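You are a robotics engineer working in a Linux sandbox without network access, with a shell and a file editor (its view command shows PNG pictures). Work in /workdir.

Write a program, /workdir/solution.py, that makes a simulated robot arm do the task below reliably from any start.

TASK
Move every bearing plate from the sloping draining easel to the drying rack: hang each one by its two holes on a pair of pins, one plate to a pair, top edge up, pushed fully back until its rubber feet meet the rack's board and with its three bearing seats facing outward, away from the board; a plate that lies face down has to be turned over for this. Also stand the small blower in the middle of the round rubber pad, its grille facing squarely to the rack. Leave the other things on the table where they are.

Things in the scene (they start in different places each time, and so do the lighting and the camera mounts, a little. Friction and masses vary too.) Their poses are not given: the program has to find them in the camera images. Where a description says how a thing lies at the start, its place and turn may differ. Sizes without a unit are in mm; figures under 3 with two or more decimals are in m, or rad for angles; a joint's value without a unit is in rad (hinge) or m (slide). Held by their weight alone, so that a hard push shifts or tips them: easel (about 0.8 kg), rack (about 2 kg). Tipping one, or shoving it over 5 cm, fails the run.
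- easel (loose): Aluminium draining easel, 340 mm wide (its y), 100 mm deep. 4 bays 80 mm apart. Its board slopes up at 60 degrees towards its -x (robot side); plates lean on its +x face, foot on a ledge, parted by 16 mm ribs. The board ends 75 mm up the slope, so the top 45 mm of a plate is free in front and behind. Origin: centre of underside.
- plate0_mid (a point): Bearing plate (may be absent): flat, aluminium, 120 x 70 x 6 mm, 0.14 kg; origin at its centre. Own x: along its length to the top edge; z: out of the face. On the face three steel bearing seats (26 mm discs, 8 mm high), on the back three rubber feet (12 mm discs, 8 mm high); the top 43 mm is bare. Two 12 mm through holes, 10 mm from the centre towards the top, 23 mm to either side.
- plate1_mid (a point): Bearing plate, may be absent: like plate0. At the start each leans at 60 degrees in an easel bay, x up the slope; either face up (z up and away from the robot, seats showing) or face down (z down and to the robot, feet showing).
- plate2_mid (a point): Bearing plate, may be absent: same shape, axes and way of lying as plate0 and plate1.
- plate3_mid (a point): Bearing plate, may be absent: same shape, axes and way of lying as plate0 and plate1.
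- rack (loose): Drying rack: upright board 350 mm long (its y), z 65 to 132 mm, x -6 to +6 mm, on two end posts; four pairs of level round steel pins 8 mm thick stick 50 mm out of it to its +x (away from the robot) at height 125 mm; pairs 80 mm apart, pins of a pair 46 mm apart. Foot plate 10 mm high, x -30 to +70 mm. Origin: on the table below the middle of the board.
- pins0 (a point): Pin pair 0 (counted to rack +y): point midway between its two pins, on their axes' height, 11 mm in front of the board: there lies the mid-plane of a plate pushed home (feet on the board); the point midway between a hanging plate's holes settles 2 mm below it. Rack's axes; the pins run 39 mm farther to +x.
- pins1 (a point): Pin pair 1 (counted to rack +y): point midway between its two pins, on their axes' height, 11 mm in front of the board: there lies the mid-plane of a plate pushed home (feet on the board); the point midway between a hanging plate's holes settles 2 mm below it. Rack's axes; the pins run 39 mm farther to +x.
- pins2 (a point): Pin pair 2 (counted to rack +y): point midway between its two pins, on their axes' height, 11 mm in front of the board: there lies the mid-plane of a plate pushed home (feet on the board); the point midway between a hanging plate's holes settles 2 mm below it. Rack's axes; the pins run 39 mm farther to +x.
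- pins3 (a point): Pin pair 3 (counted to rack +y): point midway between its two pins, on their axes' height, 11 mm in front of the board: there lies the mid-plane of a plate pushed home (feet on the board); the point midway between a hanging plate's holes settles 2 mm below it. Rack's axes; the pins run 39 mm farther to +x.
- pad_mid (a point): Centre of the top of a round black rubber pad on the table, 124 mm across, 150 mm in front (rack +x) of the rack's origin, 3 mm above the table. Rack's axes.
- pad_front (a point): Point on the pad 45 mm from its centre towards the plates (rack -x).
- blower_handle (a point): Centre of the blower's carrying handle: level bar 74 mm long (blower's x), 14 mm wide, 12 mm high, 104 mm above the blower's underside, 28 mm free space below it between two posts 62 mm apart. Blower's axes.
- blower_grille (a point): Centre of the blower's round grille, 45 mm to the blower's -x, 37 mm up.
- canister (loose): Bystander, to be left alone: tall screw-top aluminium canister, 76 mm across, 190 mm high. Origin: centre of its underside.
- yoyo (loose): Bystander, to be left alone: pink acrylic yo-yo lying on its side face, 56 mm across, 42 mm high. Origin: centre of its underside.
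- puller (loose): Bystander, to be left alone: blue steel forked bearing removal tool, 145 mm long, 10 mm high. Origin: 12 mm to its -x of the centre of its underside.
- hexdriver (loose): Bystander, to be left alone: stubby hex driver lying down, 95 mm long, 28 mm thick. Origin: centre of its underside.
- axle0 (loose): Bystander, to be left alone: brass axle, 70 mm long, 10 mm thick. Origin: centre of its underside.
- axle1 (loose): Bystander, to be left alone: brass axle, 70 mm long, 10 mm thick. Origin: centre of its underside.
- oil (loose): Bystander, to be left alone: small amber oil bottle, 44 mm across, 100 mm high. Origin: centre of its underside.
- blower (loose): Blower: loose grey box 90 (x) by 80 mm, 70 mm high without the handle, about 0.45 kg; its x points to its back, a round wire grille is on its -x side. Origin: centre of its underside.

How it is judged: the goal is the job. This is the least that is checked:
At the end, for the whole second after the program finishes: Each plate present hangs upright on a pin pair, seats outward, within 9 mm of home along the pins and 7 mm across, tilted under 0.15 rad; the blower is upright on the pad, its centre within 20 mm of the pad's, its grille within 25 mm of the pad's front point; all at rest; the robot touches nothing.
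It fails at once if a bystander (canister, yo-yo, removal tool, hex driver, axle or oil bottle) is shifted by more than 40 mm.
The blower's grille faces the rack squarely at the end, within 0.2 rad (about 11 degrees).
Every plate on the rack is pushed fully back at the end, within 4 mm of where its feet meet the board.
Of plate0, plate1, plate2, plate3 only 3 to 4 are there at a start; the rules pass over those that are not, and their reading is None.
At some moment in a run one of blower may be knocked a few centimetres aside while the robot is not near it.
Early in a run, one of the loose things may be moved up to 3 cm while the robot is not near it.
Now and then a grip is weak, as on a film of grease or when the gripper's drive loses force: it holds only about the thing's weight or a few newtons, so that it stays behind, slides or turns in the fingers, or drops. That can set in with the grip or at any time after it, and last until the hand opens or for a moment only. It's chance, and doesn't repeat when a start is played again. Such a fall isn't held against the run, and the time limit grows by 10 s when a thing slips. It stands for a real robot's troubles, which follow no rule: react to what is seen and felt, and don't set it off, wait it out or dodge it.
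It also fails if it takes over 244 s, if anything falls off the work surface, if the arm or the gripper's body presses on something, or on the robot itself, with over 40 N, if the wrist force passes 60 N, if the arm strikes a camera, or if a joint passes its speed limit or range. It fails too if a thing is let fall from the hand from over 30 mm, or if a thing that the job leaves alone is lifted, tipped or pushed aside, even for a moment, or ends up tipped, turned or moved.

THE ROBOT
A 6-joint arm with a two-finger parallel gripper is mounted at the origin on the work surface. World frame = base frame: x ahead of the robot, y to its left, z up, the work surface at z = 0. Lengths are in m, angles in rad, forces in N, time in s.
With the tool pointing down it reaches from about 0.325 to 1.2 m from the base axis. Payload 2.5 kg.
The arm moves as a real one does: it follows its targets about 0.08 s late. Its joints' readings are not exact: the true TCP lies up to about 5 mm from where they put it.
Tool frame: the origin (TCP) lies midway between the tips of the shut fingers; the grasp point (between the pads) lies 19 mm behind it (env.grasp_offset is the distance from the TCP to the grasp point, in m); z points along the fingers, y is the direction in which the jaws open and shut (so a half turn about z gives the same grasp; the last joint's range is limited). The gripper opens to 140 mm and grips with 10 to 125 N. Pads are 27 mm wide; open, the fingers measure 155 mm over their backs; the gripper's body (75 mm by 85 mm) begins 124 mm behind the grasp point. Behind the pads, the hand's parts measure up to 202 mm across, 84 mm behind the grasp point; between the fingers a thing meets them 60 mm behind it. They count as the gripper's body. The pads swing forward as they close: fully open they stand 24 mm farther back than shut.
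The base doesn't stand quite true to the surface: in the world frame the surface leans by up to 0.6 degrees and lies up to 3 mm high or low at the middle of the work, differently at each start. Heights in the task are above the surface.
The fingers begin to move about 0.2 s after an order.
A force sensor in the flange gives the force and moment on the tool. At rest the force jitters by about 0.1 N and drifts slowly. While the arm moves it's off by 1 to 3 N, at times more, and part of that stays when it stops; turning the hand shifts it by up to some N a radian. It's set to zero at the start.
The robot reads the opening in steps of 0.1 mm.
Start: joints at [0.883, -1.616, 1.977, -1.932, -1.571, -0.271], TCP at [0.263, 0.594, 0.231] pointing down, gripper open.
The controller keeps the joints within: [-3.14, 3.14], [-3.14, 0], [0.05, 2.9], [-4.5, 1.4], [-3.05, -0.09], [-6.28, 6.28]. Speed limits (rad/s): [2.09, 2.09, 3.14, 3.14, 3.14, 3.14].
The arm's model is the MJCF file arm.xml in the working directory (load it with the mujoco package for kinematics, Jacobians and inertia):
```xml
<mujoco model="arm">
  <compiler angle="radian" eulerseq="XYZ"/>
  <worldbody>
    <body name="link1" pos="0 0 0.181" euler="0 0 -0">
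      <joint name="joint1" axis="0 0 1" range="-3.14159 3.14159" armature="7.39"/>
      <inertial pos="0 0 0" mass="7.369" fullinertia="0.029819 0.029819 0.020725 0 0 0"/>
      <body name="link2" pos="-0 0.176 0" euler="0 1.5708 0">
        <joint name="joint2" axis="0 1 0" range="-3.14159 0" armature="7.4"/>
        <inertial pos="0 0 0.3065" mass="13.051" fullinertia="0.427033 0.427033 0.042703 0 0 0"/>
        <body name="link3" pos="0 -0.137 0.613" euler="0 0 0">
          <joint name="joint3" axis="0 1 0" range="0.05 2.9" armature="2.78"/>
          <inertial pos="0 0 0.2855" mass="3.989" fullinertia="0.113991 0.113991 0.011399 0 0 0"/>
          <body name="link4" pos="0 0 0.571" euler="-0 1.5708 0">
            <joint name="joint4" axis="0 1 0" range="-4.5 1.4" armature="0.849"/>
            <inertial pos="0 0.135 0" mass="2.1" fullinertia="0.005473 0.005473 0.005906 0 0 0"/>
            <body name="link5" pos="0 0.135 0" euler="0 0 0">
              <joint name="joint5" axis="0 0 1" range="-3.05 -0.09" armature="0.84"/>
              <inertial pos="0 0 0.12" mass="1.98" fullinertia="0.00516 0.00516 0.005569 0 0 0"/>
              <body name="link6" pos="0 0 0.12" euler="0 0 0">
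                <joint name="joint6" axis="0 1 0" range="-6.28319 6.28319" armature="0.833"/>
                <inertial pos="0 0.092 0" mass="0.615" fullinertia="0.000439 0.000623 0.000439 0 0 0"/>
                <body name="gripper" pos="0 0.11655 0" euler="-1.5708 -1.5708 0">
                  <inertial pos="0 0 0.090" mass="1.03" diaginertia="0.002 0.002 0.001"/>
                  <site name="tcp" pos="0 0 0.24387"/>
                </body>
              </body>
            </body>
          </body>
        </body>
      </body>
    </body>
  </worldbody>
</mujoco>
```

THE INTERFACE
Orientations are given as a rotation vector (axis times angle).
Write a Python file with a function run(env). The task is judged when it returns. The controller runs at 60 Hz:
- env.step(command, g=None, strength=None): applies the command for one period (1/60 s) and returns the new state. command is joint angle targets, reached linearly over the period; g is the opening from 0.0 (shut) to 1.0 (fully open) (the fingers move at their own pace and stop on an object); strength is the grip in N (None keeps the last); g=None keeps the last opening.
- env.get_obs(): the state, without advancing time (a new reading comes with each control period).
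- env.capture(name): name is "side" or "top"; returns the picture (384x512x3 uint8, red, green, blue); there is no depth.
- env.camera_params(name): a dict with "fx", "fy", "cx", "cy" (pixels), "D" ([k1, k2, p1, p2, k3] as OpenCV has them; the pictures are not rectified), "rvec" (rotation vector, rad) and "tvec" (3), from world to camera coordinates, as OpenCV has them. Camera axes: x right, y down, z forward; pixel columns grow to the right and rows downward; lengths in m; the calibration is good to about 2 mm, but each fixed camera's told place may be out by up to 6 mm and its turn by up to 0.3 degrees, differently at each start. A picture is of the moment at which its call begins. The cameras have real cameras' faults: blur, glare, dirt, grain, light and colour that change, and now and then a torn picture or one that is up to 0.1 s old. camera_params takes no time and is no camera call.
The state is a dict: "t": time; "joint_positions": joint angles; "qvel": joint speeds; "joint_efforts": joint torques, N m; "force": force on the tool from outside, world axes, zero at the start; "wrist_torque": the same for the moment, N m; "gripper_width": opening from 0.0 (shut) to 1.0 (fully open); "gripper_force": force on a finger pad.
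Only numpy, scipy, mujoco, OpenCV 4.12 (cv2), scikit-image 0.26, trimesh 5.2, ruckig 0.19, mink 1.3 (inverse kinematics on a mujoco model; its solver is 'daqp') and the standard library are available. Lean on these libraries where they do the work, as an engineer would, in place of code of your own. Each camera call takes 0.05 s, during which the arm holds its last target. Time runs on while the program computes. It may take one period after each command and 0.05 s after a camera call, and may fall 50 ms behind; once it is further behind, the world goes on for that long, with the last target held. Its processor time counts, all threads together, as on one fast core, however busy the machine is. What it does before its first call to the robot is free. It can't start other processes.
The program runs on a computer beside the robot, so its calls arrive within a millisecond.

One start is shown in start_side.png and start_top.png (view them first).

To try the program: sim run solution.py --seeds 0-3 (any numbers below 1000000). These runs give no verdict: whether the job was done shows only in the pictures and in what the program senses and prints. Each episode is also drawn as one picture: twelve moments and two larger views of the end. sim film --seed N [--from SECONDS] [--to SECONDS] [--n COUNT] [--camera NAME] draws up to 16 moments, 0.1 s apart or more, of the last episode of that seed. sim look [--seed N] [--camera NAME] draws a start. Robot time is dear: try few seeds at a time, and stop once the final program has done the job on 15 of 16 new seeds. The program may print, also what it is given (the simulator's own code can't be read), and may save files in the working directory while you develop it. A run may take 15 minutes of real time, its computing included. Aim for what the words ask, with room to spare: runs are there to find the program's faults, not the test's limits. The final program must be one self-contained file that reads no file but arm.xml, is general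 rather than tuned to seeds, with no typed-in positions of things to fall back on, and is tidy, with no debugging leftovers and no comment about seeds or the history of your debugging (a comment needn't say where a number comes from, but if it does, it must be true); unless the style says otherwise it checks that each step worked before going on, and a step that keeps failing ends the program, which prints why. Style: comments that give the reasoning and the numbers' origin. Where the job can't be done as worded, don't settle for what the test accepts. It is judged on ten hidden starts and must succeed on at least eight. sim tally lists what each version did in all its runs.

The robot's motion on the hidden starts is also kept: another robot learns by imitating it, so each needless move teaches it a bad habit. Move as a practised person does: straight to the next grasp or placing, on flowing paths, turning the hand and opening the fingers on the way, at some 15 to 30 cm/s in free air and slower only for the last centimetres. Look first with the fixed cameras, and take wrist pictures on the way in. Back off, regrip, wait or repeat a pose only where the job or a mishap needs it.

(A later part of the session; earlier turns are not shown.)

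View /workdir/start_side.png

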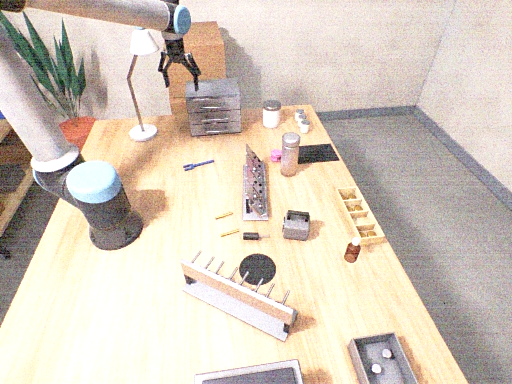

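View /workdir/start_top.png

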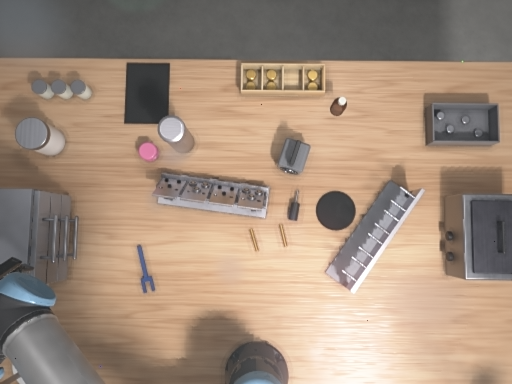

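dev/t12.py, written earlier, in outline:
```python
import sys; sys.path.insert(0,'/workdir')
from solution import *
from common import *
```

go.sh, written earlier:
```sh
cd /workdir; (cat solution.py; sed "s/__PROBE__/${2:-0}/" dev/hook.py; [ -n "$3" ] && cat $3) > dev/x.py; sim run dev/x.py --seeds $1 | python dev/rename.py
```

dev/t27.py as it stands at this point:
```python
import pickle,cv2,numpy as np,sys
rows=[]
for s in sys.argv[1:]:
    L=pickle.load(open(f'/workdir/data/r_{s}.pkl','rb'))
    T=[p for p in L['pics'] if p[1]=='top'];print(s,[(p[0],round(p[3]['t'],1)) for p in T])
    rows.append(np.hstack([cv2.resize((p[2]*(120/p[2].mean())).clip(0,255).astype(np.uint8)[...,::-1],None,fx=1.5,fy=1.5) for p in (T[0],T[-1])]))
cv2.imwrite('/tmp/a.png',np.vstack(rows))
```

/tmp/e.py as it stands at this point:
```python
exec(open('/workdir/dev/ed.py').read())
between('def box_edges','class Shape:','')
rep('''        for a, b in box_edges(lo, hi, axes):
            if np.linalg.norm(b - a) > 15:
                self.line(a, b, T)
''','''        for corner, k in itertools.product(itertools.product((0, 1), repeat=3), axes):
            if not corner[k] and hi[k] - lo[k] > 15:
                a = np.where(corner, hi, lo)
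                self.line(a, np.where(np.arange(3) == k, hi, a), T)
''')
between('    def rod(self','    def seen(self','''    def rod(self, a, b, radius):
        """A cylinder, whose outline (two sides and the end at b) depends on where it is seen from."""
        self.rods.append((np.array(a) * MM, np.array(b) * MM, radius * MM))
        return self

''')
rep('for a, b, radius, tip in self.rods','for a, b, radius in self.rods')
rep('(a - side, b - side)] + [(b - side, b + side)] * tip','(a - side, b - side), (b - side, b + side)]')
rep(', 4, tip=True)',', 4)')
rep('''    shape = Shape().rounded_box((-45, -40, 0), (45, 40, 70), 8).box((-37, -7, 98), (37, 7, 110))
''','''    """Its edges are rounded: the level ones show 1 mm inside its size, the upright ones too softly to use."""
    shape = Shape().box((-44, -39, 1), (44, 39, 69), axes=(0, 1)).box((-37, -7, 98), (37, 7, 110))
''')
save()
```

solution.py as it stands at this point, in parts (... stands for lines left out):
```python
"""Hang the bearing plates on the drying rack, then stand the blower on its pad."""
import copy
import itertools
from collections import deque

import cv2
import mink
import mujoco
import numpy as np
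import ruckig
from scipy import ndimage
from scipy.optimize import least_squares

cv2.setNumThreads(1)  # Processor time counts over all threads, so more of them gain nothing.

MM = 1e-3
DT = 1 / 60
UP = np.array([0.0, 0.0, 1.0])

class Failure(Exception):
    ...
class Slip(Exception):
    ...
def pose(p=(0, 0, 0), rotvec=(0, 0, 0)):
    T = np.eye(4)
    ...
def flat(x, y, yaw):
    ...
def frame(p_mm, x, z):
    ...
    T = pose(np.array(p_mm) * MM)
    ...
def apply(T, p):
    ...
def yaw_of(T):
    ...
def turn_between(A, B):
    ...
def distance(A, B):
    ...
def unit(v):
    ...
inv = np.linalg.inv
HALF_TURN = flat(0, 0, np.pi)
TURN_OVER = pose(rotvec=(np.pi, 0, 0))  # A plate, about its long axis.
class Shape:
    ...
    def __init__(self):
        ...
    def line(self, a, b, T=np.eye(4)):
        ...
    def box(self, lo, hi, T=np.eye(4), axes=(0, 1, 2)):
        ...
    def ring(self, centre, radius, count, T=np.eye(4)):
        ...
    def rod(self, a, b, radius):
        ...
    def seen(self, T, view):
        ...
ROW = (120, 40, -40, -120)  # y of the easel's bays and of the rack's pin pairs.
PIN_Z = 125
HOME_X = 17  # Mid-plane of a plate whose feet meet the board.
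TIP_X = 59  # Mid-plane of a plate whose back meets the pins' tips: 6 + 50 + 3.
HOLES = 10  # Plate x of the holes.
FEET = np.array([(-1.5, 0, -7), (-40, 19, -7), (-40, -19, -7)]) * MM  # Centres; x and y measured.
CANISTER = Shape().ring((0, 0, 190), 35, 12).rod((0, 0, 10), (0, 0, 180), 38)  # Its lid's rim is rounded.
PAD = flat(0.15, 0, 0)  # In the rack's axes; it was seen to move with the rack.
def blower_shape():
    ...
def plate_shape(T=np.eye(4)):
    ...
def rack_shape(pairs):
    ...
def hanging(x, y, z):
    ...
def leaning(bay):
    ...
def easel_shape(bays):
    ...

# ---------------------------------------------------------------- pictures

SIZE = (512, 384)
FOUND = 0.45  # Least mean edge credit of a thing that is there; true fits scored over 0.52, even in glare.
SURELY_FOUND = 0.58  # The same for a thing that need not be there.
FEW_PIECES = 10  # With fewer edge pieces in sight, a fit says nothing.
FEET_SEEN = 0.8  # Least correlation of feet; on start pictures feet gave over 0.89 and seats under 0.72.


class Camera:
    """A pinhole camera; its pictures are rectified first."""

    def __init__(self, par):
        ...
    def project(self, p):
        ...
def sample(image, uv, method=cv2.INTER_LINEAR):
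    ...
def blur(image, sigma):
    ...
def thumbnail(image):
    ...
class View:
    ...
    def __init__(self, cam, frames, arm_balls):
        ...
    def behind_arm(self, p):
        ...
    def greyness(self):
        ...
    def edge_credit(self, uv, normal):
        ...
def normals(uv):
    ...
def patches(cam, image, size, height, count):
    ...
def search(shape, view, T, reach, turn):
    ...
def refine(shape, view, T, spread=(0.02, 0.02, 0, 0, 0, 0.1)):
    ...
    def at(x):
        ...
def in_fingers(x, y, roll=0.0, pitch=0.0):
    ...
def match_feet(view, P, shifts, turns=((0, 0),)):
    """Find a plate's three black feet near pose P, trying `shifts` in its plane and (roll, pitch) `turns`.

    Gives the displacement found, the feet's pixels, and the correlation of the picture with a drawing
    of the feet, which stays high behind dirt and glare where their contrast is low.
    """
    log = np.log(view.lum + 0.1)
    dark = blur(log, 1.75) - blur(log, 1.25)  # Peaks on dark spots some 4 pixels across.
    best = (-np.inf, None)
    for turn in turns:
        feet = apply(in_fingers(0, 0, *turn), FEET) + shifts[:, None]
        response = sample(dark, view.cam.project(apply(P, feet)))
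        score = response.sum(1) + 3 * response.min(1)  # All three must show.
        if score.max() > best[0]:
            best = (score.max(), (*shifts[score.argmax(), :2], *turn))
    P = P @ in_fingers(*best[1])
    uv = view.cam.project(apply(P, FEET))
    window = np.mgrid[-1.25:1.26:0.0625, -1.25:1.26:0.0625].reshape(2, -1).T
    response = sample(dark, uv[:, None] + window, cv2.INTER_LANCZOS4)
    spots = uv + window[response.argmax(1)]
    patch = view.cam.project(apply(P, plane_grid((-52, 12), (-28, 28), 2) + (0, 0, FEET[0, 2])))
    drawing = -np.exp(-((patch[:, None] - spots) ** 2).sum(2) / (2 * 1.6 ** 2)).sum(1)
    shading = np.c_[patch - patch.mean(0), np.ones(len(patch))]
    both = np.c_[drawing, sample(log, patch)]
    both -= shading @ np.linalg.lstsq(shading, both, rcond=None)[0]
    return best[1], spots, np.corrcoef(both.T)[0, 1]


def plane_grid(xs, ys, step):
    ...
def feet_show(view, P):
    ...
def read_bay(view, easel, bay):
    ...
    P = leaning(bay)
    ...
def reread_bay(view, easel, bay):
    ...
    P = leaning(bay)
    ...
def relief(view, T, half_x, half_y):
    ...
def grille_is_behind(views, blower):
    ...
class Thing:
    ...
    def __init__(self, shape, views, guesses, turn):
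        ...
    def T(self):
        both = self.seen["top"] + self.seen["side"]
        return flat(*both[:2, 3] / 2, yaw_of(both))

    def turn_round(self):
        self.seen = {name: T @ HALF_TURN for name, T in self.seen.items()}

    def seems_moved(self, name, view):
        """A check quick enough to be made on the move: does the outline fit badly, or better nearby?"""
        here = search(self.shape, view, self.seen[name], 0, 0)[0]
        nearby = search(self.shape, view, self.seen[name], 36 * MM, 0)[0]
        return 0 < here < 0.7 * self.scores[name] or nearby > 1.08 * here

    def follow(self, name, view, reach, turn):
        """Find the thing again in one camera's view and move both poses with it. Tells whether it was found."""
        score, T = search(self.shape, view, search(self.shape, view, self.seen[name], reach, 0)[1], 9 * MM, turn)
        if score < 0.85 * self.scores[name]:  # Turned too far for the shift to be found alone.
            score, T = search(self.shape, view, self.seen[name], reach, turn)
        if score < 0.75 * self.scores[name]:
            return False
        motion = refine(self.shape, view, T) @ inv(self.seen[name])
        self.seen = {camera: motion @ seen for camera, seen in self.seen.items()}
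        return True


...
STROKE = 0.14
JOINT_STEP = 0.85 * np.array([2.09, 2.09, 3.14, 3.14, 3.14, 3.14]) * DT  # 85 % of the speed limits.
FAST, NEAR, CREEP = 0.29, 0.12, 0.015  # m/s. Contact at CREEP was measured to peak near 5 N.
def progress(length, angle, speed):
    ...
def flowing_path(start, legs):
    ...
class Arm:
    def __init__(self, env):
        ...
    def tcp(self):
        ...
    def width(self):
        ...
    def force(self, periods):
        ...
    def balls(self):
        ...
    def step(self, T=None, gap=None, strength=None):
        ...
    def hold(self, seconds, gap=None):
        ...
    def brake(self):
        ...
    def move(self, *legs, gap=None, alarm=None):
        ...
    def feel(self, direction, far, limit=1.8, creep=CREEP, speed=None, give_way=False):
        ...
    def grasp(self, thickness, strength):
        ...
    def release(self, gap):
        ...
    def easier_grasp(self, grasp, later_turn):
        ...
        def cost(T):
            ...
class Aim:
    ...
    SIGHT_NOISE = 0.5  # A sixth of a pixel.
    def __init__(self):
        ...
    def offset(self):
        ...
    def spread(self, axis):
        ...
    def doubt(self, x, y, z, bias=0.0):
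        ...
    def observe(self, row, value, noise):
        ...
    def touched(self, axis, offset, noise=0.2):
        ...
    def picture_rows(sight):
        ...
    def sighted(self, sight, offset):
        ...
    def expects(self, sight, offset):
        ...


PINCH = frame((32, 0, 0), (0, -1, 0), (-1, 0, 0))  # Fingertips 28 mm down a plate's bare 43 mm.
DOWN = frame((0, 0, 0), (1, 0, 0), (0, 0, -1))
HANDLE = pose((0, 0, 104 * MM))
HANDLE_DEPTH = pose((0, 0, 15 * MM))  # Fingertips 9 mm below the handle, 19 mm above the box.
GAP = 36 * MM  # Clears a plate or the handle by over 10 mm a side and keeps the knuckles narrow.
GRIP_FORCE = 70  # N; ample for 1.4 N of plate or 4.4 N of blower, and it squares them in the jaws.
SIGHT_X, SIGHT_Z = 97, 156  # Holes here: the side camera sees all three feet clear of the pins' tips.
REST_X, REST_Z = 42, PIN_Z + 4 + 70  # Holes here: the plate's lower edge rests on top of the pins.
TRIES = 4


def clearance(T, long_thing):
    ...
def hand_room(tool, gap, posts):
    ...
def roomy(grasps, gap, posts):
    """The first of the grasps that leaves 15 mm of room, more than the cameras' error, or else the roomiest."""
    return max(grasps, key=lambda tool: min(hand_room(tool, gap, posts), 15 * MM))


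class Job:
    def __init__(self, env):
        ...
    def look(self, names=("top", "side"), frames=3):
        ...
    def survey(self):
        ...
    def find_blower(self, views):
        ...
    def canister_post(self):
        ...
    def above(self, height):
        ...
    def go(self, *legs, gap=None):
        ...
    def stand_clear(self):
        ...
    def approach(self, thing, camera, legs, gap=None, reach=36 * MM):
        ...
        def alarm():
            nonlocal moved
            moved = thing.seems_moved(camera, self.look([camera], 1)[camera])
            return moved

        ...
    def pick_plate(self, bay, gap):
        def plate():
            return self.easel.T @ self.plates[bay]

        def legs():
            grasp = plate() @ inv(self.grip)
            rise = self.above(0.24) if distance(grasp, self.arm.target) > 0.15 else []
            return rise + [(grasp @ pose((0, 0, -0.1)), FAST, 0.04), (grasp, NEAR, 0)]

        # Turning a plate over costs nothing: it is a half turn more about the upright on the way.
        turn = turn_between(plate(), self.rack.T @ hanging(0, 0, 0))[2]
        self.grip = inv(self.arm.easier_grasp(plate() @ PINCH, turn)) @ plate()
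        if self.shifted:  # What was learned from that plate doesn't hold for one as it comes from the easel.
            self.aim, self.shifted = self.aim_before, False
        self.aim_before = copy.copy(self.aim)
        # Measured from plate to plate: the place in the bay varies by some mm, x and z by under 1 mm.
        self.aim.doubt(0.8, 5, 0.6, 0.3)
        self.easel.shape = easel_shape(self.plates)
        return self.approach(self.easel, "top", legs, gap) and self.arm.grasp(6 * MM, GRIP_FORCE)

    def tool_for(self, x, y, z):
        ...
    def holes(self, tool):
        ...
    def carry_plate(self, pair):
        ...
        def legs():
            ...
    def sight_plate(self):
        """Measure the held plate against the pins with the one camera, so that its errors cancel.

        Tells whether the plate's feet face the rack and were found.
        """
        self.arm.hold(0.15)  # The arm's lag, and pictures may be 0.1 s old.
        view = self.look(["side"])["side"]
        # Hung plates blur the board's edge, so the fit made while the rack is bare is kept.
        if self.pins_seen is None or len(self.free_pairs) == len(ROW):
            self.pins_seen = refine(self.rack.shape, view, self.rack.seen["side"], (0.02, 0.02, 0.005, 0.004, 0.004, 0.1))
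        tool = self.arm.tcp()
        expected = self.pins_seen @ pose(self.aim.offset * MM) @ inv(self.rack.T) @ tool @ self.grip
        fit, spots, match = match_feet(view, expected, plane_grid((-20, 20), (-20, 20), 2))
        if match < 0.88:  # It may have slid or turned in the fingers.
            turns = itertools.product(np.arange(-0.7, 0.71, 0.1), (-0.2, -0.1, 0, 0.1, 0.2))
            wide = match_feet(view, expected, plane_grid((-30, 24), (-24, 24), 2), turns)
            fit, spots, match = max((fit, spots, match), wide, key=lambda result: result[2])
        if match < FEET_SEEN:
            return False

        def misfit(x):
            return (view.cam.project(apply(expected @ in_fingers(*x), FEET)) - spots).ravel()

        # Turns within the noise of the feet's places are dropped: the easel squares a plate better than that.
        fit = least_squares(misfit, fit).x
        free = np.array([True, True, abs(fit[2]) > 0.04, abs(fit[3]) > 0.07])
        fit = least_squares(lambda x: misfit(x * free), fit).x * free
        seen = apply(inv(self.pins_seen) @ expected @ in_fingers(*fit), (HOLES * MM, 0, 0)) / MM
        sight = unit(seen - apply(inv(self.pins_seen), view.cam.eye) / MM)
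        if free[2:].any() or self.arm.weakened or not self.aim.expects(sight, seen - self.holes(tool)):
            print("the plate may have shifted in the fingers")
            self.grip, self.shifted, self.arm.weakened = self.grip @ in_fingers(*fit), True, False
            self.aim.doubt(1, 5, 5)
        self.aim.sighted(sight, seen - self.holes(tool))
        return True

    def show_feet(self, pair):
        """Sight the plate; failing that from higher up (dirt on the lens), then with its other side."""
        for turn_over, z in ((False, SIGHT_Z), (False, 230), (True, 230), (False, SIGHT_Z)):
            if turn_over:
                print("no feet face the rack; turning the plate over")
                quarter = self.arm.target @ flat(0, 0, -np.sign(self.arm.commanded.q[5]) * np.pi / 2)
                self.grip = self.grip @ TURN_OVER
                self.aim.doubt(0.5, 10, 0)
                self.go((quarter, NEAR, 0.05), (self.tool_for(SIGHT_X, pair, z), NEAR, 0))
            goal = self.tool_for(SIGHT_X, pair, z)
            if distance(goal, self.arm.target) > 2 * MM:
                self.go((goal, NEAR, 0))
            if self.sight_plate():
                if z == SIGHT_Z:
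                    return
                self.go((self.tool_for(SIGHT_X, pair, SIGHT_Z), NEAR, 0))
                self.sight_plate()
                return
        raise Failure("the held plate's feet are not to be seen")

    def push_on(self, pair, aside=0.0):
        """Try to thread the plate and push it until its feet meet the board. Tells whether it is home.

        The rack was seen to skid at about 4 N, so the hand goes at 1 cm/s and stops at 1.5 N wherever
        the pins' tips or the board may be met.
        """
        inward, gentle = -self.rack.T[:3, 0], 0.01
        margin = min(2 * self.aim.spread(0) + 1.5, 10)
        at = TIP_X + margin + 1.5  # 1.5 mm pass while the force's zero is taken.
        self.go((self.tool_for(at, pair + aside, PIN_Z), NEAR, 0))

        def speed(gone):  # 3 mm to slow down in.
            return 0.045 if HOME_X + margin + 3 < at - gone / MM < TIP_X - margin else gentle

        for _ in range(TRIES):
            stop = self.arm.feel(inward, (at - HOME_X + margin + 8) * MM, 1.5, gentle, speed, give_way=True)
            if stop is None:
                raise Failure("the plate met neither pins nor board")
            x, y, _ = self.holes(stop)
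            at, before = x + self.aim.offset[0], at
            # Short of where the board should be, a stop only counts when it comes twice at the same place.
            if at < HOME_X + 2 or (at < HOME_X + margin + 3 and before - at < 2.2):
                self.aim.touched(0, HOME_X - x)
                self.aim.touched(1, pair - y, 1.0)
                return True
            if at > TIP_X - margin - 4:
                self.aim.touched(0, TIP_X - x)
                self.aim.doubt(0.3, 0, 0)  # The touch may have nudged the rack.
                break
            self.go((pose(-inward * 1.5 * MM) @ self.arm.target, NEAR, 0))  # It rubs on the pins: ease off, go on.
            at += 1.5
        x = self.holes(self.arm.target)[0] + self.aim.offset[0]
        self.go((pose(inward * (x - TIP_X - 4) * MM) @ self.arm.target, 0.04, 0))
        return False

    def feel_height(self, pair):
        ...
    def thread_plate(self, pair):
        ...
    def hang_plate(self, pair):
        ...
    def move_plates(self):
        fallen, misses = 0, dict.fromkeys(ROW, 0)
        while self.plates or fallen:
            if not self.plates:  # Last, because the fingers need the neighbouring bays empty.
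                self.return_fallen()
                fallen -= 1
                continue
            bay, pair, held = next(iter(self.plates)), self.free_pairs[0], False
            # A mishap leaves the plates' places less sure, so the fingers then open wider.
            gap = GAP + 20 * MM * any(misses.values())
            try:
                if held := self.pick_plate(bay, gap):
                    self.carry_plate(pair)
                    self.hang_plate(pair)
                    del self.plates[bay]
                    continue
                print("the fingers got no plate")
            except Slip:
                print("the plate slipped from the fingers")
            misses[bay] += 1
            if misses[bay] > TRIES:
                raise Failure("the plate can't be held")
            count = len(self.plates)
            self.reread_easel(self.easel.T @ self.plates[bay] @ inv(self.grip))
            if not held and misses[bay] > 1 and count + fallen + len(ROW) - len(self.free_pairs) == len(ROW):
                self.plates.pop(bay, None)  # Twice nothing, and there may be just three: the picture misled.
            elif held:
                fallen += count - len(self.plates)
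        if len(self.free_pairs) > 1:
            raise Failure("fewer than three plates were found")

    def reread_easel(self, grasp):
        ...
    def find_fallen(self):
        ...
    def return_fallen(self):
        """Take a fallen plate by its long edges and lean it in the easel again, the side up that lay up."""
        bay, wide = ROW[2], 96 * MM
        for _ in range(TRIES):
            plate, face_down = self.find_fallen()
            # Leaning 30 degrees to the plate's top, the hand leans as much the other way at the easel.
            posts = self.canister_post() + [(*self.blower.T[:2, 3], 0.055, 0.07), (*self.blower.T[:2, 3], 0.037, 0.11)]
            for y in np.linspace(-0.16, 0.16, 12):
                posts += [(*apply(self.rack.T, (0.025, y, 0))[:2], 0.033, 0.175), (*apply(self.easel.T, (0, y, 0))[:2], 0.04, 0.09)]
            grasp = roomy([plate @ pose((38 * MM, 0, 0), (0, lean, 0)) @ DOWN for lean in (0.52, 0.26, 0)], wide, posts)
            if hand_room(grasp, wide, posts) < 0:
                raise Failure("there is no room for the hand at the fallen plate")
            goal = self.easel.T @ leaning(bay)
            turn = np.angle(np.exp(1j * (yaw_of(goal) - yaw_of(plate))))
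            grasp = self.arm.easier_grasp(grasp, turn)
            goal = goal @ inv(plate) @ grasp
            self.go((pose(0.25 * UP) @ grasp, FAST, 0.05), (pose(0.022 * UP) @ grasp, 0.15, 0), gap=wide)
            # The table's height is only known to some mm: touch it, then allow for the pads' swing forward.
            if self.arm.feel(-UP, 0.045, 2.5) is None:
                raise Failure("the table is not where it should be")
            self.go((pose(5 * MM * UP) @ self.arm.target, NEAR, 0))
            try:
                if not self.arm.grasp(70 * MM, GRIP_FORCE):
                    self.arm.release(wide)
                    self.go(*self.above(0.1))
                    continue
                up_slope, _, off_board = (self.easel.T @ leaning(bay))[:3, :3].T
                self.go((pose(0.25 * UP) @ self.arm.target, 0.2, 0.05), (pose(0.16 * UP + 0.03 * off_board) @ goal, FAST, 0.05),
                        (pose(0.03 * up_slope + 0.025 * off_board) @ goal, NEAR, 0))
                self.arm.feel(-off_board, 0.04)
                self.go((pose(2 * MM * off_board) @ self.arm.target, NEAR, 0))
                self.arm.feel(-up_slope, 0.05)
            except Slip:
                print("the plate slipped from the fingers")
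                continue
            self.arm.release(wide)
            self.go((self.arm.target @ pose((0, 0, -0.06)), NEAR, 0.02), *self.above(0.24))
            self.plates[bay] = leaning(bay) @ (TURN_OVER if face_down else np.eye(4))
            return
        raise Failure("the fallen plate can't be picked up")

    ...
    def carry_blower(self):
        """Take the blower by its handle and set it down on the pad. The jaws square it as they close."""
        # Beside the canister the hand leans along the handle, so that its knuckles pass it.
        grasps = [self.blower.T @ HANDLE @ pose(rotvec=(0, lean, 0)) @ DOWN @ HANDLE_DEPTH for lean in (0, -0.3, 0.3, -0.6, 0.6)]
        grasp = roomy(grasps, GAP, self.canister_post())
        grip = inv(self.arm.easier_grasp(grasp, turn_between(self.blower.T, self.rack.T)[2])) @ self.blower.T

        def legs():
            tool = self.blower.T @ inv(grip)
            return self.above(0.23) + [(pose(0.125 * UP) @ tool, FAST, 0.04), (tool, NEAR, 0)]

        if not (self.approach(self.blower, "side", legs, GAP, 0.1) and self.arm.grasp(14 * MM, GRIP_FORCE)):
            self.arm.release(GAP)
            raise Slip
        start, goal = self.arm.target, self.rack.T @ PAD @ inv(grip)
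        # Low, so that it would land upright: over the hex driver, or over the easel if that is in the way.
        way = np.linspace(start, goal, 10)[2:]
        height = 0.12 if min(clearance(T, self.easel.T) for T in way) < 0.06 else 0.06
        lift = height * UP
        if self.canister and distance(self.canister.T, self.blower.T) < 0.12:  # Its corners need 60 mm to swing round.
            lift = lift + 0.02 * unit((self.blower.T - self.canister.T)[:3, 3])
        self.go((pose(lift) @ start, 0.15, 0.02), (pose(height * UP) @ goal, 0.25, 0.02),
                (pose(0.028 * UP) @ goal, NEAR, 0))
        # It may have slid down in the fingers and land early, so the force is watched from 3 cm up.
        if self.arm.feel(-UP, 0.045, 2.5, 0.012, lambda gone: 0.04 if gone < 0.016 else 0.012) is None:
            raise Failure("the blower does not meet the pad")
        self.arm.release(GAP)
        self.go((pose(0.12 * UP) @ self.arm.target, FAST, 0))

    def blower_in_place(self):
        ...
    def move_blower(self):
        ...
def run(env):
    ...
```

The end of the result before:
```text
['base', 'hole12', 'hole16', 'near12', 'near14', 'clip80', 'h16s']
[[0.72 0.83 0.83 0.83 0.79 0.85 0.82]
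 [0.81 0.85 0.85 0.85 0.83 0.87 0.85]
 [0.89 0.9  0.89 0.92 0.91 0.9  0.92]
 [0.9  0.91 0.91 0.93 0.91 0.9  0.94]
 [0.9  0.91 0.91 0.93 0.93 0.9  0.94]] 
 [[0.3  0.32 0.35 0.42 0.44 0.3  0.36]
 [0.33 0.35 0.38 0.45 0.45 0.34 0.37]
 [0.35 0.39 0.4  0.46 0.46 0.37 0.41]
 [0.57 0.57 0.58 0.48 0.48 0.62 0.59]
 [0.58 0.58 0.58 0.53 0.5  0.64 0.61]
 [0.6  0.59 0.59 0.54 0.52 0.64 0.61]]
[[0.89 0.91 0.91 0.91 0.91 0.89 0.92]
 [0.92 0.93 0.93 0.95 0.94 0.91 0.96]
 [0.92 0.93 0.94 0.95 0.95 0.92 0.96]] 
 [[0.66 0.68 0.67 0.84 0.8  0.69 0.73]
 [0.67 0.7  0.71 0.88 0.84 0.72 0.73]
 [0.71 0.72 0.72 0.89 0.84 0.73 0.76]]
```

```bash
cd /workdir/dev && cat > t31.py <<'E'
from t12 import *
import os;os.chdir('/workdir');np.set_printoptions(precision=2)
L=pickle.load(open('data/r_19.pkl','rb'));S=[x for x in L['steps'] if x[0]=='move_blower']
i=np.argmax([np.linalg.norm(x[1]['force']) for x in S])
for x in S[i-14:i+6:2]:print(round(x[1]['t'],2),x[1]['force'],x[1]['wrist_torque'],x[2][:3,3]*1e3,x[2][:3,2],x[2][:3,1],round(x[1]['gripper_width']*140,1),round(x[1]['gripper_force'],1))
g=[x for x in L['ev'] if x['name']=='grasp'][-1]['tcp'];print(g[:3,3]*1e3,g[:3,2],g[:3,1])
print([(p[1],round(p[3]['t'],1)) for p in L['pics'] if p[0]=='move_blower'])
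E
python t31.py; cd ..; sim film --seed 19 --from 35.5 --to 46 --n 16 --camera side
```

```text
37.35 [-0.1  -0.02  0.63] [ 0.67  1.16 -0.  ] [716.38 163.31 139.32] [ 0.49 -0.28 -0.83] [-0.5  -0.86 -0.  ] 36.0 0.1
37.38 [ 0.09 -1.17  1.27] [ 0.5   1.13 -0.1 ] [716.38 163.31 135.32] [ 0.49 -0.28 -0.83] [-0.5  -0.86 -0.  ] 36.0 0.4
37.42 [-0.19 -2.57  1.35] [ 0.39  1.18 -0.21] [716.38 163.31 131.32] [ 0.49 -0.28 -0.83] [-0.5  -0.86 -0.  ] 36.0 0.6
37.45 [-0.65 -1.95  1.71] [ 0.34  1.19 -0.22] [716.38 163.31 127.32] [ 0.49 -0.28 -0.83] [-0.5  -0.86 -0.  ] 36.0 0.7
37.48 [-0.03 -2.36  1.79] [ 0.35  1.2  -0.2 ] [716.38 163.31 123.32] [ 0.49 -0.28 -0.83] [-0.5  -0.86 -0.  ] 36.0 0.6
37.52 [-0.19 -1.57  1.2 ] [ 0.4   1.21 -0.21] [716.38 163.31 119.32] [ 0.49 -0.28 -0.83] [-0.5  -0.86 -0.  ] 36.0 0.6
37.55 [ 0.59 -0.83  0.66] [ 0.64  1.16 -0.01] [716.38 163.31 115.32] [ 0.49 -0.28 -0.83] [-0.5  -0.86 -0.  ] 36.0 0.1
37.58 [-14.06  -1.45  27.03] [-0.66 -0.46 -0.8 ] [716.38 163.31 111.32] [ 0.49 -0.28 -0.83] [-0.5  -0.86 -0.  ] 36.0 0.4
37.62 [ 1.6  -1.26 -0.12] [0.63 1.04 0.01] [716.38 163.31 121.32] [ 0.49 -0.28 -0.83] [-0.5  -0.86 -0.  ] 36.0 0.0
37.65 [ -0.41  -2.62 -13.44] [ 1.03  2.36 -0.19] [716.38 163.31 125.32] [ 0.49 -0.28 -0.83] [-0.5  -0.86 -0.  ] 36.0 0.0
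[710.81 166.15  91.99] [ 0.55 -0.14 -0.82] [0.24 0.97 0.  ]
[('top', 33.5), ('top', 33.5), ('top', 33.5), ('side', 35.9), ('side', 36.1), ('side', 36.1), ('side', 36.1), ('top', 41.3), ('top', 41.3), ('top', 41.3), ('side', 41.3), ('side', 41.3), ('side', 41.3), ('side', 44.5), ('side', 50.1), ('side', 50.1), ('side', 50.1)]
picture: /workdir/pics/part_3_19.png
```

View /workdir/pics/part_3_19.png

```bash
cd /workdir/dev && cat > t32.py <<'E'
from t12 import *
import os;os.chdir('/workdir');np.set_printoptions(precision=2)
no=np.zeros((0,4))
for s in (19,3,17,18,23,24,25,13,14,16,12,11,9,5,4):
    L=pickle.load(open(f'data/r_{s}.pkl','rb'))
    class Env:
        k=0
        def get_obs(s): return L['pics'][0][3]
        def camera_params(s,n): return L['par'][n]
        def capture(s,n): s.k+=1; return L['pics'][s.k-1][2]
    J=Job(Env());J.survey();B=J.blower
    P=[p for p in L['pics'] if p[0]=='move_blower']
    def V(ps): J.arm.obs=ps[0][3];return View(J.cams[ps[0][1]],[p[2] for p in ps],J.arm.balls())
    sh=lambda T:(np.r_[T[:2,3]*1e3,yaw_of(T)])
    o=[s,sh(B.T)];v=V(P[:3])
    if B.seems_moved('top',v):B.follow('top',v,.1,.5)
    o+=['top',sh(B.T),round(search(B.shape,v,B.seen['top'],0,0)[0],2)]
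    v=V(P[3:4]);m=B.seems_moved('side',v)
    sc,T=search(B.shape,v,B.seen['side'],.021,.4);o+=[m,'side would',sh(refine(B.shape,v,T))-sh(B.seen['side']),round(sc,2),round(B.scores['side'],2)]
    if s==19:
        v=V(P[4:7]);print(sh(B.seen['side']));B.follow('side',v,.1,.3);print(sh(B.T),sh(B.seen['side']),sh(J.canister.T))
        im=zoom(v.lum[...,None].repeat(3,2)*110,*(v.cam.project(B.T[:3,3]).astype(int)-(50,70)),*(v.cam.project(B.T[:3,3]).astype(int)+(50,30)));cv2.imwrite('/tmp/a.png',im)
    print(*o)
E
OMP_NUM_THREADS=1 python t32.py
```

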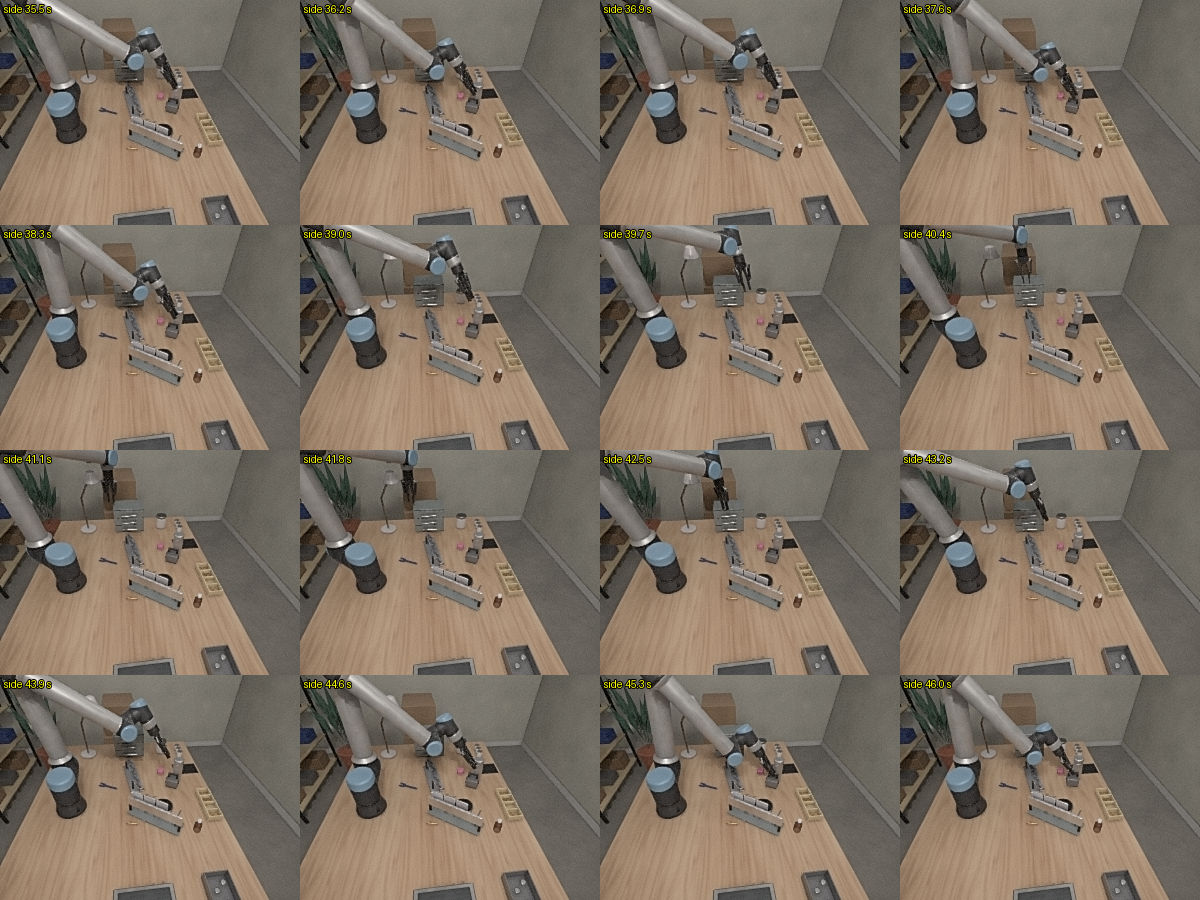

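```text
[699.59 157.49  -0.4 ]
[709.07 167.57  -0.53] [706.58 165.81  -0.51] [739.74 221.38  -1.58]
19 [660.24 137.    -0.16] top [701.87 159.5   -0.42] 0.48 True side would [ 5.89  6.67 -0.1 ] 0.66 0.71
3 [709.17  73.13  -0.25] top [656.85  68.49  -0.22] 0.61 False side would [ 0.66 -1.15  0.01] 0.71 0.72
17 [617.12   2.47   0.54] top [589.37 -37.18   0.66] 0.57 False side would [-1.44 -0.93 -0.11] 0.65 0.66
18 [714.96  77.58   0.79] top [786.43  82.49   0.78] 0.59 False side would [-1.57 -0.51  0.03] 0.64 0.65
23 [690.34 -35.89   0.26] top [619.61 -38.25   0.3 ] 0.61 False side would [ 0.55  0.18 -0.04] 0.68 0.67
24 [611.7   18.67   3.13] top [550.19  44.51   3.13] 0.66 True side would [-8.32 -1.53 -0.  ] 0.69 0.69
25 [ 671.86 -102.18   -0.13] top [657.05 -82.31  -0.14] 0.56 False side would [ 1.43 -1.22  0.02] 0.65 0.67
13 [666.98  55.4    0.37] top [580.72  89.1    0.34] 0.5 False side would [0. 0. 0.] 0.0 0.68
14 [594.44  58.08   0.37] top [567.37 -48.83   0.29] 0.52 True side would [ 6.69 -7.26  0.3 ] 0.47 0.68
16 [593.31 -49.21   0.36] top [593.31 -49.21   0.36] 0.54 True side would [24.56  1.02 -0.26] 0.38 0.67
12 [669.73 -56.48   0.39] top [693.77 -21.42   0.42] 0.62 False side would [-1.25  0.39 -0.01] 0.67 0.65
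11 [ 592.64 -104.68   -0.54] top [575.96 -64.    -0.51] 0.5 True side would [-9.5   0.74 -0.  ] 0.46 0.63
9 [652.21 -88.37   0.3 ] top [545.66 -39.31  -0.13] 0.49 False side would [0. 0. 0.] 0.0 0.68
5 [708.87 -43.19  -0.45] top [681.61  75.94  -0.76] 0.43 False side would [0. 0. 0.] 0.0 0.7
4 [657.15  78.47   0.58] top [657.15  78.47   0.58] 0.63 False side would [0.06 0.78 0.01] 0.69 0.69
```

```bash
cd /workdir && cat > /tmp/e.py <<'E'
exec(open('/workdir/dev/ed.py').read())
rep('''    patch = view.cam.project(apply(P, plane_grid((-52, 12), (-28, 28), 2) + (0, 0, FEET[0, 2])))
''','''    patch = plane_grid((-52, 12), (-28, 28), 2) + (0, 0, FEET[0, 2])
    off_holes = np.hypot(patch[:, 0] - HOLES * MM, abs(patch[:, 1]) - 23 * MM) > 12 * MM  # The table shines through.
    patch = view.cam.project(apply(P, patch[off_holes]))
''')
rep('FEET_SEEN = 0.8  # Least correlation of feet; on start pictures feet gave over 0.89 and seats under 0.72.',
    'FEET_SEEN = 0.77  # Least correlation of feet. Measured: feet over 0.82, even behind dirt; seats under 0.73.\n'
    'FEET_CLEAR = 0.88  # In a clean picture feet gave 0.9 or more.')
between('''        self.arm.hold(0.15)  # The arm's lag''','''        if match < FEET_SEEN:''','''        self.arm.hold(0.15)  # The arm's lag, and pictures may be 0.1 s old.
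        for frames in (3, 9):  # Where dirt on the lens leaves the feet faint, more frames beat the grain.
            view = self.look(["side"], frames)["side"]
            # Hung plates blur the board's edge, so the fit made while the rack is bare is kept.
            if self.pins_seen is None or len(self.free_pairs) == len(ROW):
                spread = (0.02, 0.02, 0.005, 0.004, 0.004, 0.1)  # Height and lean take up the table's.
                self.pins_seen = refine(self.rack.shape, view, self.rack.seen["side"], spread)
            tool = self.arm.tcp()
            expected = self.pins_seen @ pose(self.aim.offset * MM) @ inv(self.rack.T) @ tool @ self.grip
            fit, spots, match = match_feet(view, expected, plane_grid((-20, 20), (-24, 24), 2))
            if match < FEET_CLEAR:  # It may have slid or turned in the fingers.
                turns = itertools.product(np.arange(-0.7, 0.71, 0.1), (-0.2, -0.1, 0, 0.1, 0.2))
                wide = match_feet(view, expected, plane_grid((-30, 24), (-24, 24), 2), turns)
                fit, spots, match = max((fit, spots, match), wide, key=lambda result: result[2])
            if match >= FEET_CLEAR:
                break
''')
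rep('abs(fit[3]) > 0.07','abs(fit[3]) > 0.1')
between('''        """Sight the plate; failing''','''    def push_on''','''        """Sight the plate; failing that at a place some 30 pixels away (dirt on the lens), then its other side."""
        usual, other = (SIGHT_X, pair, SIGHT_Z), (SIGHT_X, pair - 80 * np.sign(pair), 230)
        for turn_over, place in ((False, usual), (False, other), (True, other), (False, usual)):
            if turn_over:
                print("no feet face the rack; turning the plate over")
                quarter = self.arm.target @ flat(0, 0, -np.sign(self.arm.commanded.q[5]) * np.pi / 2)
                self.grip = self.grip @ TURN_OVER
                self.aim.doubt(0.5, 10, 0)
                self.go((quarter, NEAR, 0.05), (self.tool_for(*place), NEAR, 0))
            if distance(self.tool_for(*place), self.arm.target) > 2 * MM:
                self.go((self.tool_for(*place), NEAR, 0))
            if self.sight_plate():
                if place is other:
                    self.go((self.tool_for(*usual), NEAR, 0))
                    self.sight_plate()
                return
        raise Failure("the held plate's feet are not to be seen")

''')
rep('''the place in the bay varies by some mm, x and z by under 1 mm.
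        self.aim.doubt(0.8, 5, 0.6, 0.3)''','''y changes by up to 18 mm, x and z by under 1 mm.
        self.aim.doubt(0.8, 10, 0.6, 0.3)''')
between('    def seems_moved','    def follow','''    def seems_moved(self, name, view, slack=0.0):
        """A check quick enough to be made on the move: does the outline fit badly, or better over `slack` away?"""
        here = search(self.shape, view, self.seen[name], 0, 0)[0]
        nearby, T = search(self.shape, view, self.seen[name], 36 * MM, 0)
        if nearby > 1.08 * here and distance(T, self.seen[name]) > slack:
            return True
        return 0 < nearby < 0.7 * self.scores[name]

''')
rep('''            moved = thing.seems_moved(camera, self.look([camera], 1)[camera])
''','''            slack = 0 if thing is self.rack else 5 * MM  # The open fingers forgive what the pins don't.
            moved = thing.seems_moved(camera, self.look([camera], 1)[camera], slack)
''')
rep('gap = GAP + 20 * MM * any(misses.values())','gap = WIDE_GAP if any(misses.values()) else GAP')
rep('''GRIP_FORCE = 70''','''WIDE_GAP = 56 * MM  # For a thing whose place is less sure.
GRIP_FORCE = 70''')
between('''        # Beside the canister the hand leans''','''        # Low, so that it would land''','''        posts = self.canister_post()

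        def grasp():  # Beside the canister the hand leans and moves along the handle, so that its knuckles pass.
            options = [self.blower.T @ HANDLE @ pose((way * along, 0, 0), (0, way * lean, 0)) @ DOWN @ HANDLE_DEPTH
                       for along, lean in ((0, 0), (0, 0.3), (0, 0.6), (15 * MM, 0.6)) for way in (-1, 1)]
            return self.arm.easier_grasp(roomy(options, GAP, posts), turn_between(self.blower.T, self.rack.T)[2])

        def legs():
            tool = grasp()
            return self.above(0.23) + [(pose(0.125 * UP) @ tool, FAST, 0.04), (tool, NEAR, 0)]

        gap = WIDE_GAP if hand_room(grasp(), WIDE_GAP, posts) > ROOM else GAP
        if not (self.approach(self.blower, "side", legs, gap, 0.1) and self.arm.grasp(14 * MM, GRIP_FORCE)):
            self.arm.release(GAP)
            raise Slip
        start = self.arm.target
        goal = self.rack.T @ PAD @ inv(self.blower.T) @ start
''')
rep('''    """The first of the grasps that leaves 15 mm of room, more than the cameras' error, or else the roomiest."""
    return max(grasps, key=lambda tool: min(hand_room(tool, gap, posts), 15 * MM))''','''    """The first of the grasps that leaves enough room, or else the roomiest."""
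    return max(grasps, key=lambda tool: min(hand_room(tool, gap, posts), ROOM))''')
rep('TRIES = 4\n','ROOM = 15 * MM  # To be left beside the hand: more than the cameras\' and the arm\'s errors together.\nTRIES = 4\n')
rep('''"""Hang the bearing plates on the drying rack, then stand the blower on its pad."""
''','''"""Hang the bearing plates on the drying rack, then stand the blower on its pad.

Seeing: edge models of the rack, easel and blower are fitted to both cameras' pictures. That is good
to some millimetres, enough for the fingers. A plate's black feet tell which side of it is up.

Hanging: a plate is pinched by its bare top, so turning it over is only a half turn of the wrist.
The holes leave 2 mm of play round the pins, less than the error of the cameras or of the arm. So the
side camera measures the held plate against the pins, where its errors cancel, and every touch (the
pins' tops, the board, setting down) refines a running estimate of where the holes really are.

The blower goes last: on its pad it would stand where the plates must pass on their way to the pins.
"""
''')
save()
E
python /tmp/e.py && bash dev/go.sh 21,19,25,18
```

```text
seed 21: ran (67.18 s, 0.75 s of it while the program computed)
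  peaks (forces smoothed over 0.04 s; joint_speed as a share of its limit): {'wrist_N': 8.55, 'joint_speed': 0.79}
  printed:
    0.0 survey []  aim [0. 0. 0. 0. 1.] w140.0
    3.8 pick_plate [120, 0.036000000000000004] True aim [0. 0. 0. 0. 1.] w3.3
    9.3 feel_height [120]  aim [ 0.   0.  -3.5  0.   1. ] w3.3
    9.4 sight_plate [] True aim [ 3.3 -1.5 -3.5  0.1  1.1] w3.3
    12.3 push_on [120] True aim [ 2.8 -1.6 -3.5  0.2  1.4] w3.3
    16.6 pick_plate [40, 0.036000000000000004] True aim [ 2.8 -1.6 -3.5  0.2  1.4] w3.4
    20.0 sight_plate [] True aim [ 3.7  2.  -3.2  0.3  1.8] w3.4
    22.7 push_on [40] True aim [ 3.7  1.9 -3.2  0.3  1.8] w3.4
    27.0 pick_plate [-40, 0.036000000000000004] True aim [ 3.7  1.9 -2.9  0.3  1.7] w3.4
    30.3 sight_plate [] True aim [ 3.  -3.3 -3.2  0.2  1.4] w3.4
    33.0 push_on [-40] True aim [ 2.7 -3.4 -3.1  0.3  1.5] w3.3
    37.3 pick_plate [-120, 0.036000000000000004] True aim [ 2.7 -3.5 -2.7  0.2  1.4] w3.4
    40.6 sight_plate [] True aim [ 2.  -2.7 -3.   0.2  1.1] w4.2
    43.9 push_on [-120] True aim [ 2.5 -2.7 -3.1  0.1  1. ] w4.2
       follow ['blower'] [-48.6 -72.1] -0.012 True
    the blower is not in the hand
    blower: 2 mm from the pad's centre, turned -0.02 rad, fit 0.65
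    61.6 move_blower []  aim [ 2.4 -2.8 -2.3  0.1  0.7] w36.0
    END t 61.6
    VERDICT blower [-0.7 -3.2] -0.027
    FILE 1799219522432216521
seed 19: ran (52.48 s, 0.75 s of it while the program computed)
  peaks (forces smoothed over 0.04 s; joint_speed as a share of its limit): {'wrist_N': 5.93, 'joint_speed': 0.65}
  printed:
    0.0 survey []  aim [0. 0. 0. 0. 1.] w140.0
    3.7 pick_plate [120, 0.036000000000000004] True aim [0. 0. 0. 0. 1.] w3.4
    9.5 feel_height [120]  aim [0.  0.  2.5 0.  1. ] w3.3
    9.7 sight_plate [] True aim [6.1 2.6 2.5 0.1 1.3] w3.3
    12.7 push_on [120] True aim [5.8 2.6 2.5 0.1 1.4] w3.3
    17.0 pick_plate [40, 0.036000000000000004] True aim [5.8 2.5 2.6 0.1 1.4] w3.4
    the plate may have shifted in the fingers
    20.2 sight_plate [] True aim [5.7 2.6 0.9 0.1 1.3] w3.2
       shift [-1.2  7.2  0. ] [0. 0. 0.] weak True
    23.6 feel_height [40]  aim [ 6.9  3.3 -1.1  0.2  1.6] w3.2
    23.7 sight_plate [] True aim [ 6.6  3.2 -1.1  0.1  1.6] w3.2
    26.5 push_on [40] True aim [ 6.4  3.1 -1.1  0.2  1.7] w3.2
    30.6 pick_plate [-40, 0.036000000000000004] True aim [5.8 2.5 2.6 0.1 1.4] w3.4
    33.8 sight_plate [] True aim [ 5.8 -5.   2.6  0.1  1.4] w3.4
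    36.6 push_on [-40] True aim [ 5.7 -5.1  2.6  0.1  1.4] w3.4
       follow ['blower'] [41.7 22.5] -0.257 True
       follow [] [5.2 6.9] 0.008 True
    something seems to have moved; looking again
       follow ['blower'] [6.7 7. ] -0.127 True
    blower: 9 mm from the pad's centre, turned -0.01 rad, fit 0.71
    47.3 move_blower []  aim [ 5.7 -5.   2.3  0.1  1.5] w36.0
    END t 47.3
    VERDICT blower [ 2.8 -8.1] 0.041
    FILE 1799219454866718718
seed 25: ran (46.6 s, 0.47 s of it while the program computed)
  peaks (forces smoothed over 0.04 s; joint_speed as a share of its limit): {'wrist_N': 5.37, 'joint_speed': 0.67}
  printed:
    0.0 survey []  aim [0. 0. 0. 0. 1.] w140.0
    4.0 pick_plate [120, 0.036000000000000004] True aim [0. 0. 0. 0. 1.] w3.3
    9.3 feel_height [120]  aim [ 0.   0.  -4.2  0.   1. ] w3.3
    9.5 sight_plate [] True aim [ 0.6 -3.8 -4.2  0.   1. ] w3.3
    12.6 push_on [120] True aim [ 1.4 -3.7 -4.2 -0.2  0.6] w3.3
    16.6 pick_plate [-40, 0.036000000000000004] True aim [ 1.4 -3.7 -4.2 -0.2  0.6] w3.3
    19.5 sight_plate [] True aim [ 1.7  1.7 -4.1 -0.2  0.8] w3.3
    22.3 push_on [40] True aim [ 1.8  1.7 -4.1 -0.2  0.8] w3.3
    26.3 pick_plate [-120, 0.036000000000000004] True aim [ 1.8  1.6 -3.5 -0.3  0.5] w3.3
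    29.6 sight_plate [] True aim [ 3.   2.1 -2.9 -0.2  1. ] w3.3
    32.4 push_on [-40] True aim [ 3.2  2.1 -3.  -0.3  1. ] w3.3
       follow ['blower'] [-13.7  19.4] 0.008 True
    blower: 4 mm from the pad's centre, turned -0.01 rad, fit 0.67
    40.9 move_blower []  aim [ 3.2  2.  -2.5 -0.3  0.8] w36.0
    END t 40.9
    VERDICT blower [ 1.2 -1.1] -0.068
    FILE 1799219450126703460
seed 18: ran (66.6 s, 0.5 s of it while the program computed)
  peaks (forces smoothed over 0.04 s; joint_speed as a share of its limit): {'wrist_N': 6.66, 'joint_speed': 0.53}
  printed:
    0.0 survey []  aim [0. 0. 0. 0. 1.] w140.0
    3.8 pick_plate [120, 0.036000000000000004] True aim [0. 0. 0. 0. 1.] w3.4
    9.1 feel_height [120]  aim [ 0.  0. -2.  0.  1.] w3.3
    9.3 sight_plate [] True aim [ 8.2 -7.2 -2.   0.1  1.4] w3.3
    12.2 push_on [120] True aim [ 6.9 -7.5 -2.   0.4  2. ] w3.3
    16.4 pick_plate [40, 0.036000000000000004] True aim [0. 0. 0. 0. 1.] w3.4
    21.9 feel_height [40]  aim [0. 0. 0. 0. 1.] w3.4
    22.1 sight_plate [] True aim [8.4 8.3 0.  0.1 1.4] w3.4
    25.1 push_on [40] True aim [7.5 8.2 0.  0.2 1.8] w3.4
    29.2 pick_plate [-40, 0.036000000000000004] True aim [7.5 8.2 0.  0.2 1.8] w3.5
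    32.5 sight_plate [] True aim [7.5 6.  0.  0.2 1.8] w3.4
    35.3 push_on [-40] True aim [7.6 6.  0.  0.1 1.8] w3.5
    39.2 pick_plate [-120, 0.036000000000000004] True aim [ 7.6  6.  -0.4  0.2  1.9] w3.4
    the plate may have shifted in the fingers
    42.2 sight_plate [] True aim [ 7.4  6.1 -3.   0.2  1.9] w5.0
       shift [-4.4  9.   0. ] [-0.    -0.     0.169] weak True
    45.7 feel_height [-120]  aim [ 8.3  6.3 -4.4  0.2  2.1] w3.2
    the plate may have shifted in the fingers
    45.9 sight_plate [] True aim [ 8.1  6.4 -7.2  0.2  2.1] w3.2
       shift [ 1.1 -1.3  0. ] [ 0.    -0.     0.042] weak False
    49.4 feel_height [-120]  aim [ 6.8  6.1 -5.3  0.1  2. ] w3.2
    49.6 sight_plate [] True aim [ 6.8  6.3 -5.3  0.1  2. ] w3.2
    52.4 push_on [-120] True aim [ 7.1  6.3 -5.3  0.1  1.9] w3.2
       follow ['blower'] [71.3  5. ] -0.001 True
    blower: 5 mm from the pad's centre, turned -0.00 rad, fit 0.72
    61.3 move_blower []  aim [ 7.1  6.3 -5.4  0.1  1.9] w36.0
    END t 61.3
    VERDICT blower [-1.2  0.4] -0.005
    FILE 1799219506104870910
seed 18 drawn, picture: /workdir/pics/film_71_18.png
seed 19 drawn, picture: /workdir/pics/film_71_19.png
seed 21 drawn, picture: /workdir/pics/film_71_21.png
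seed 25 drawn, picture: /workdir/pics/film_71_25.png
4 run
```

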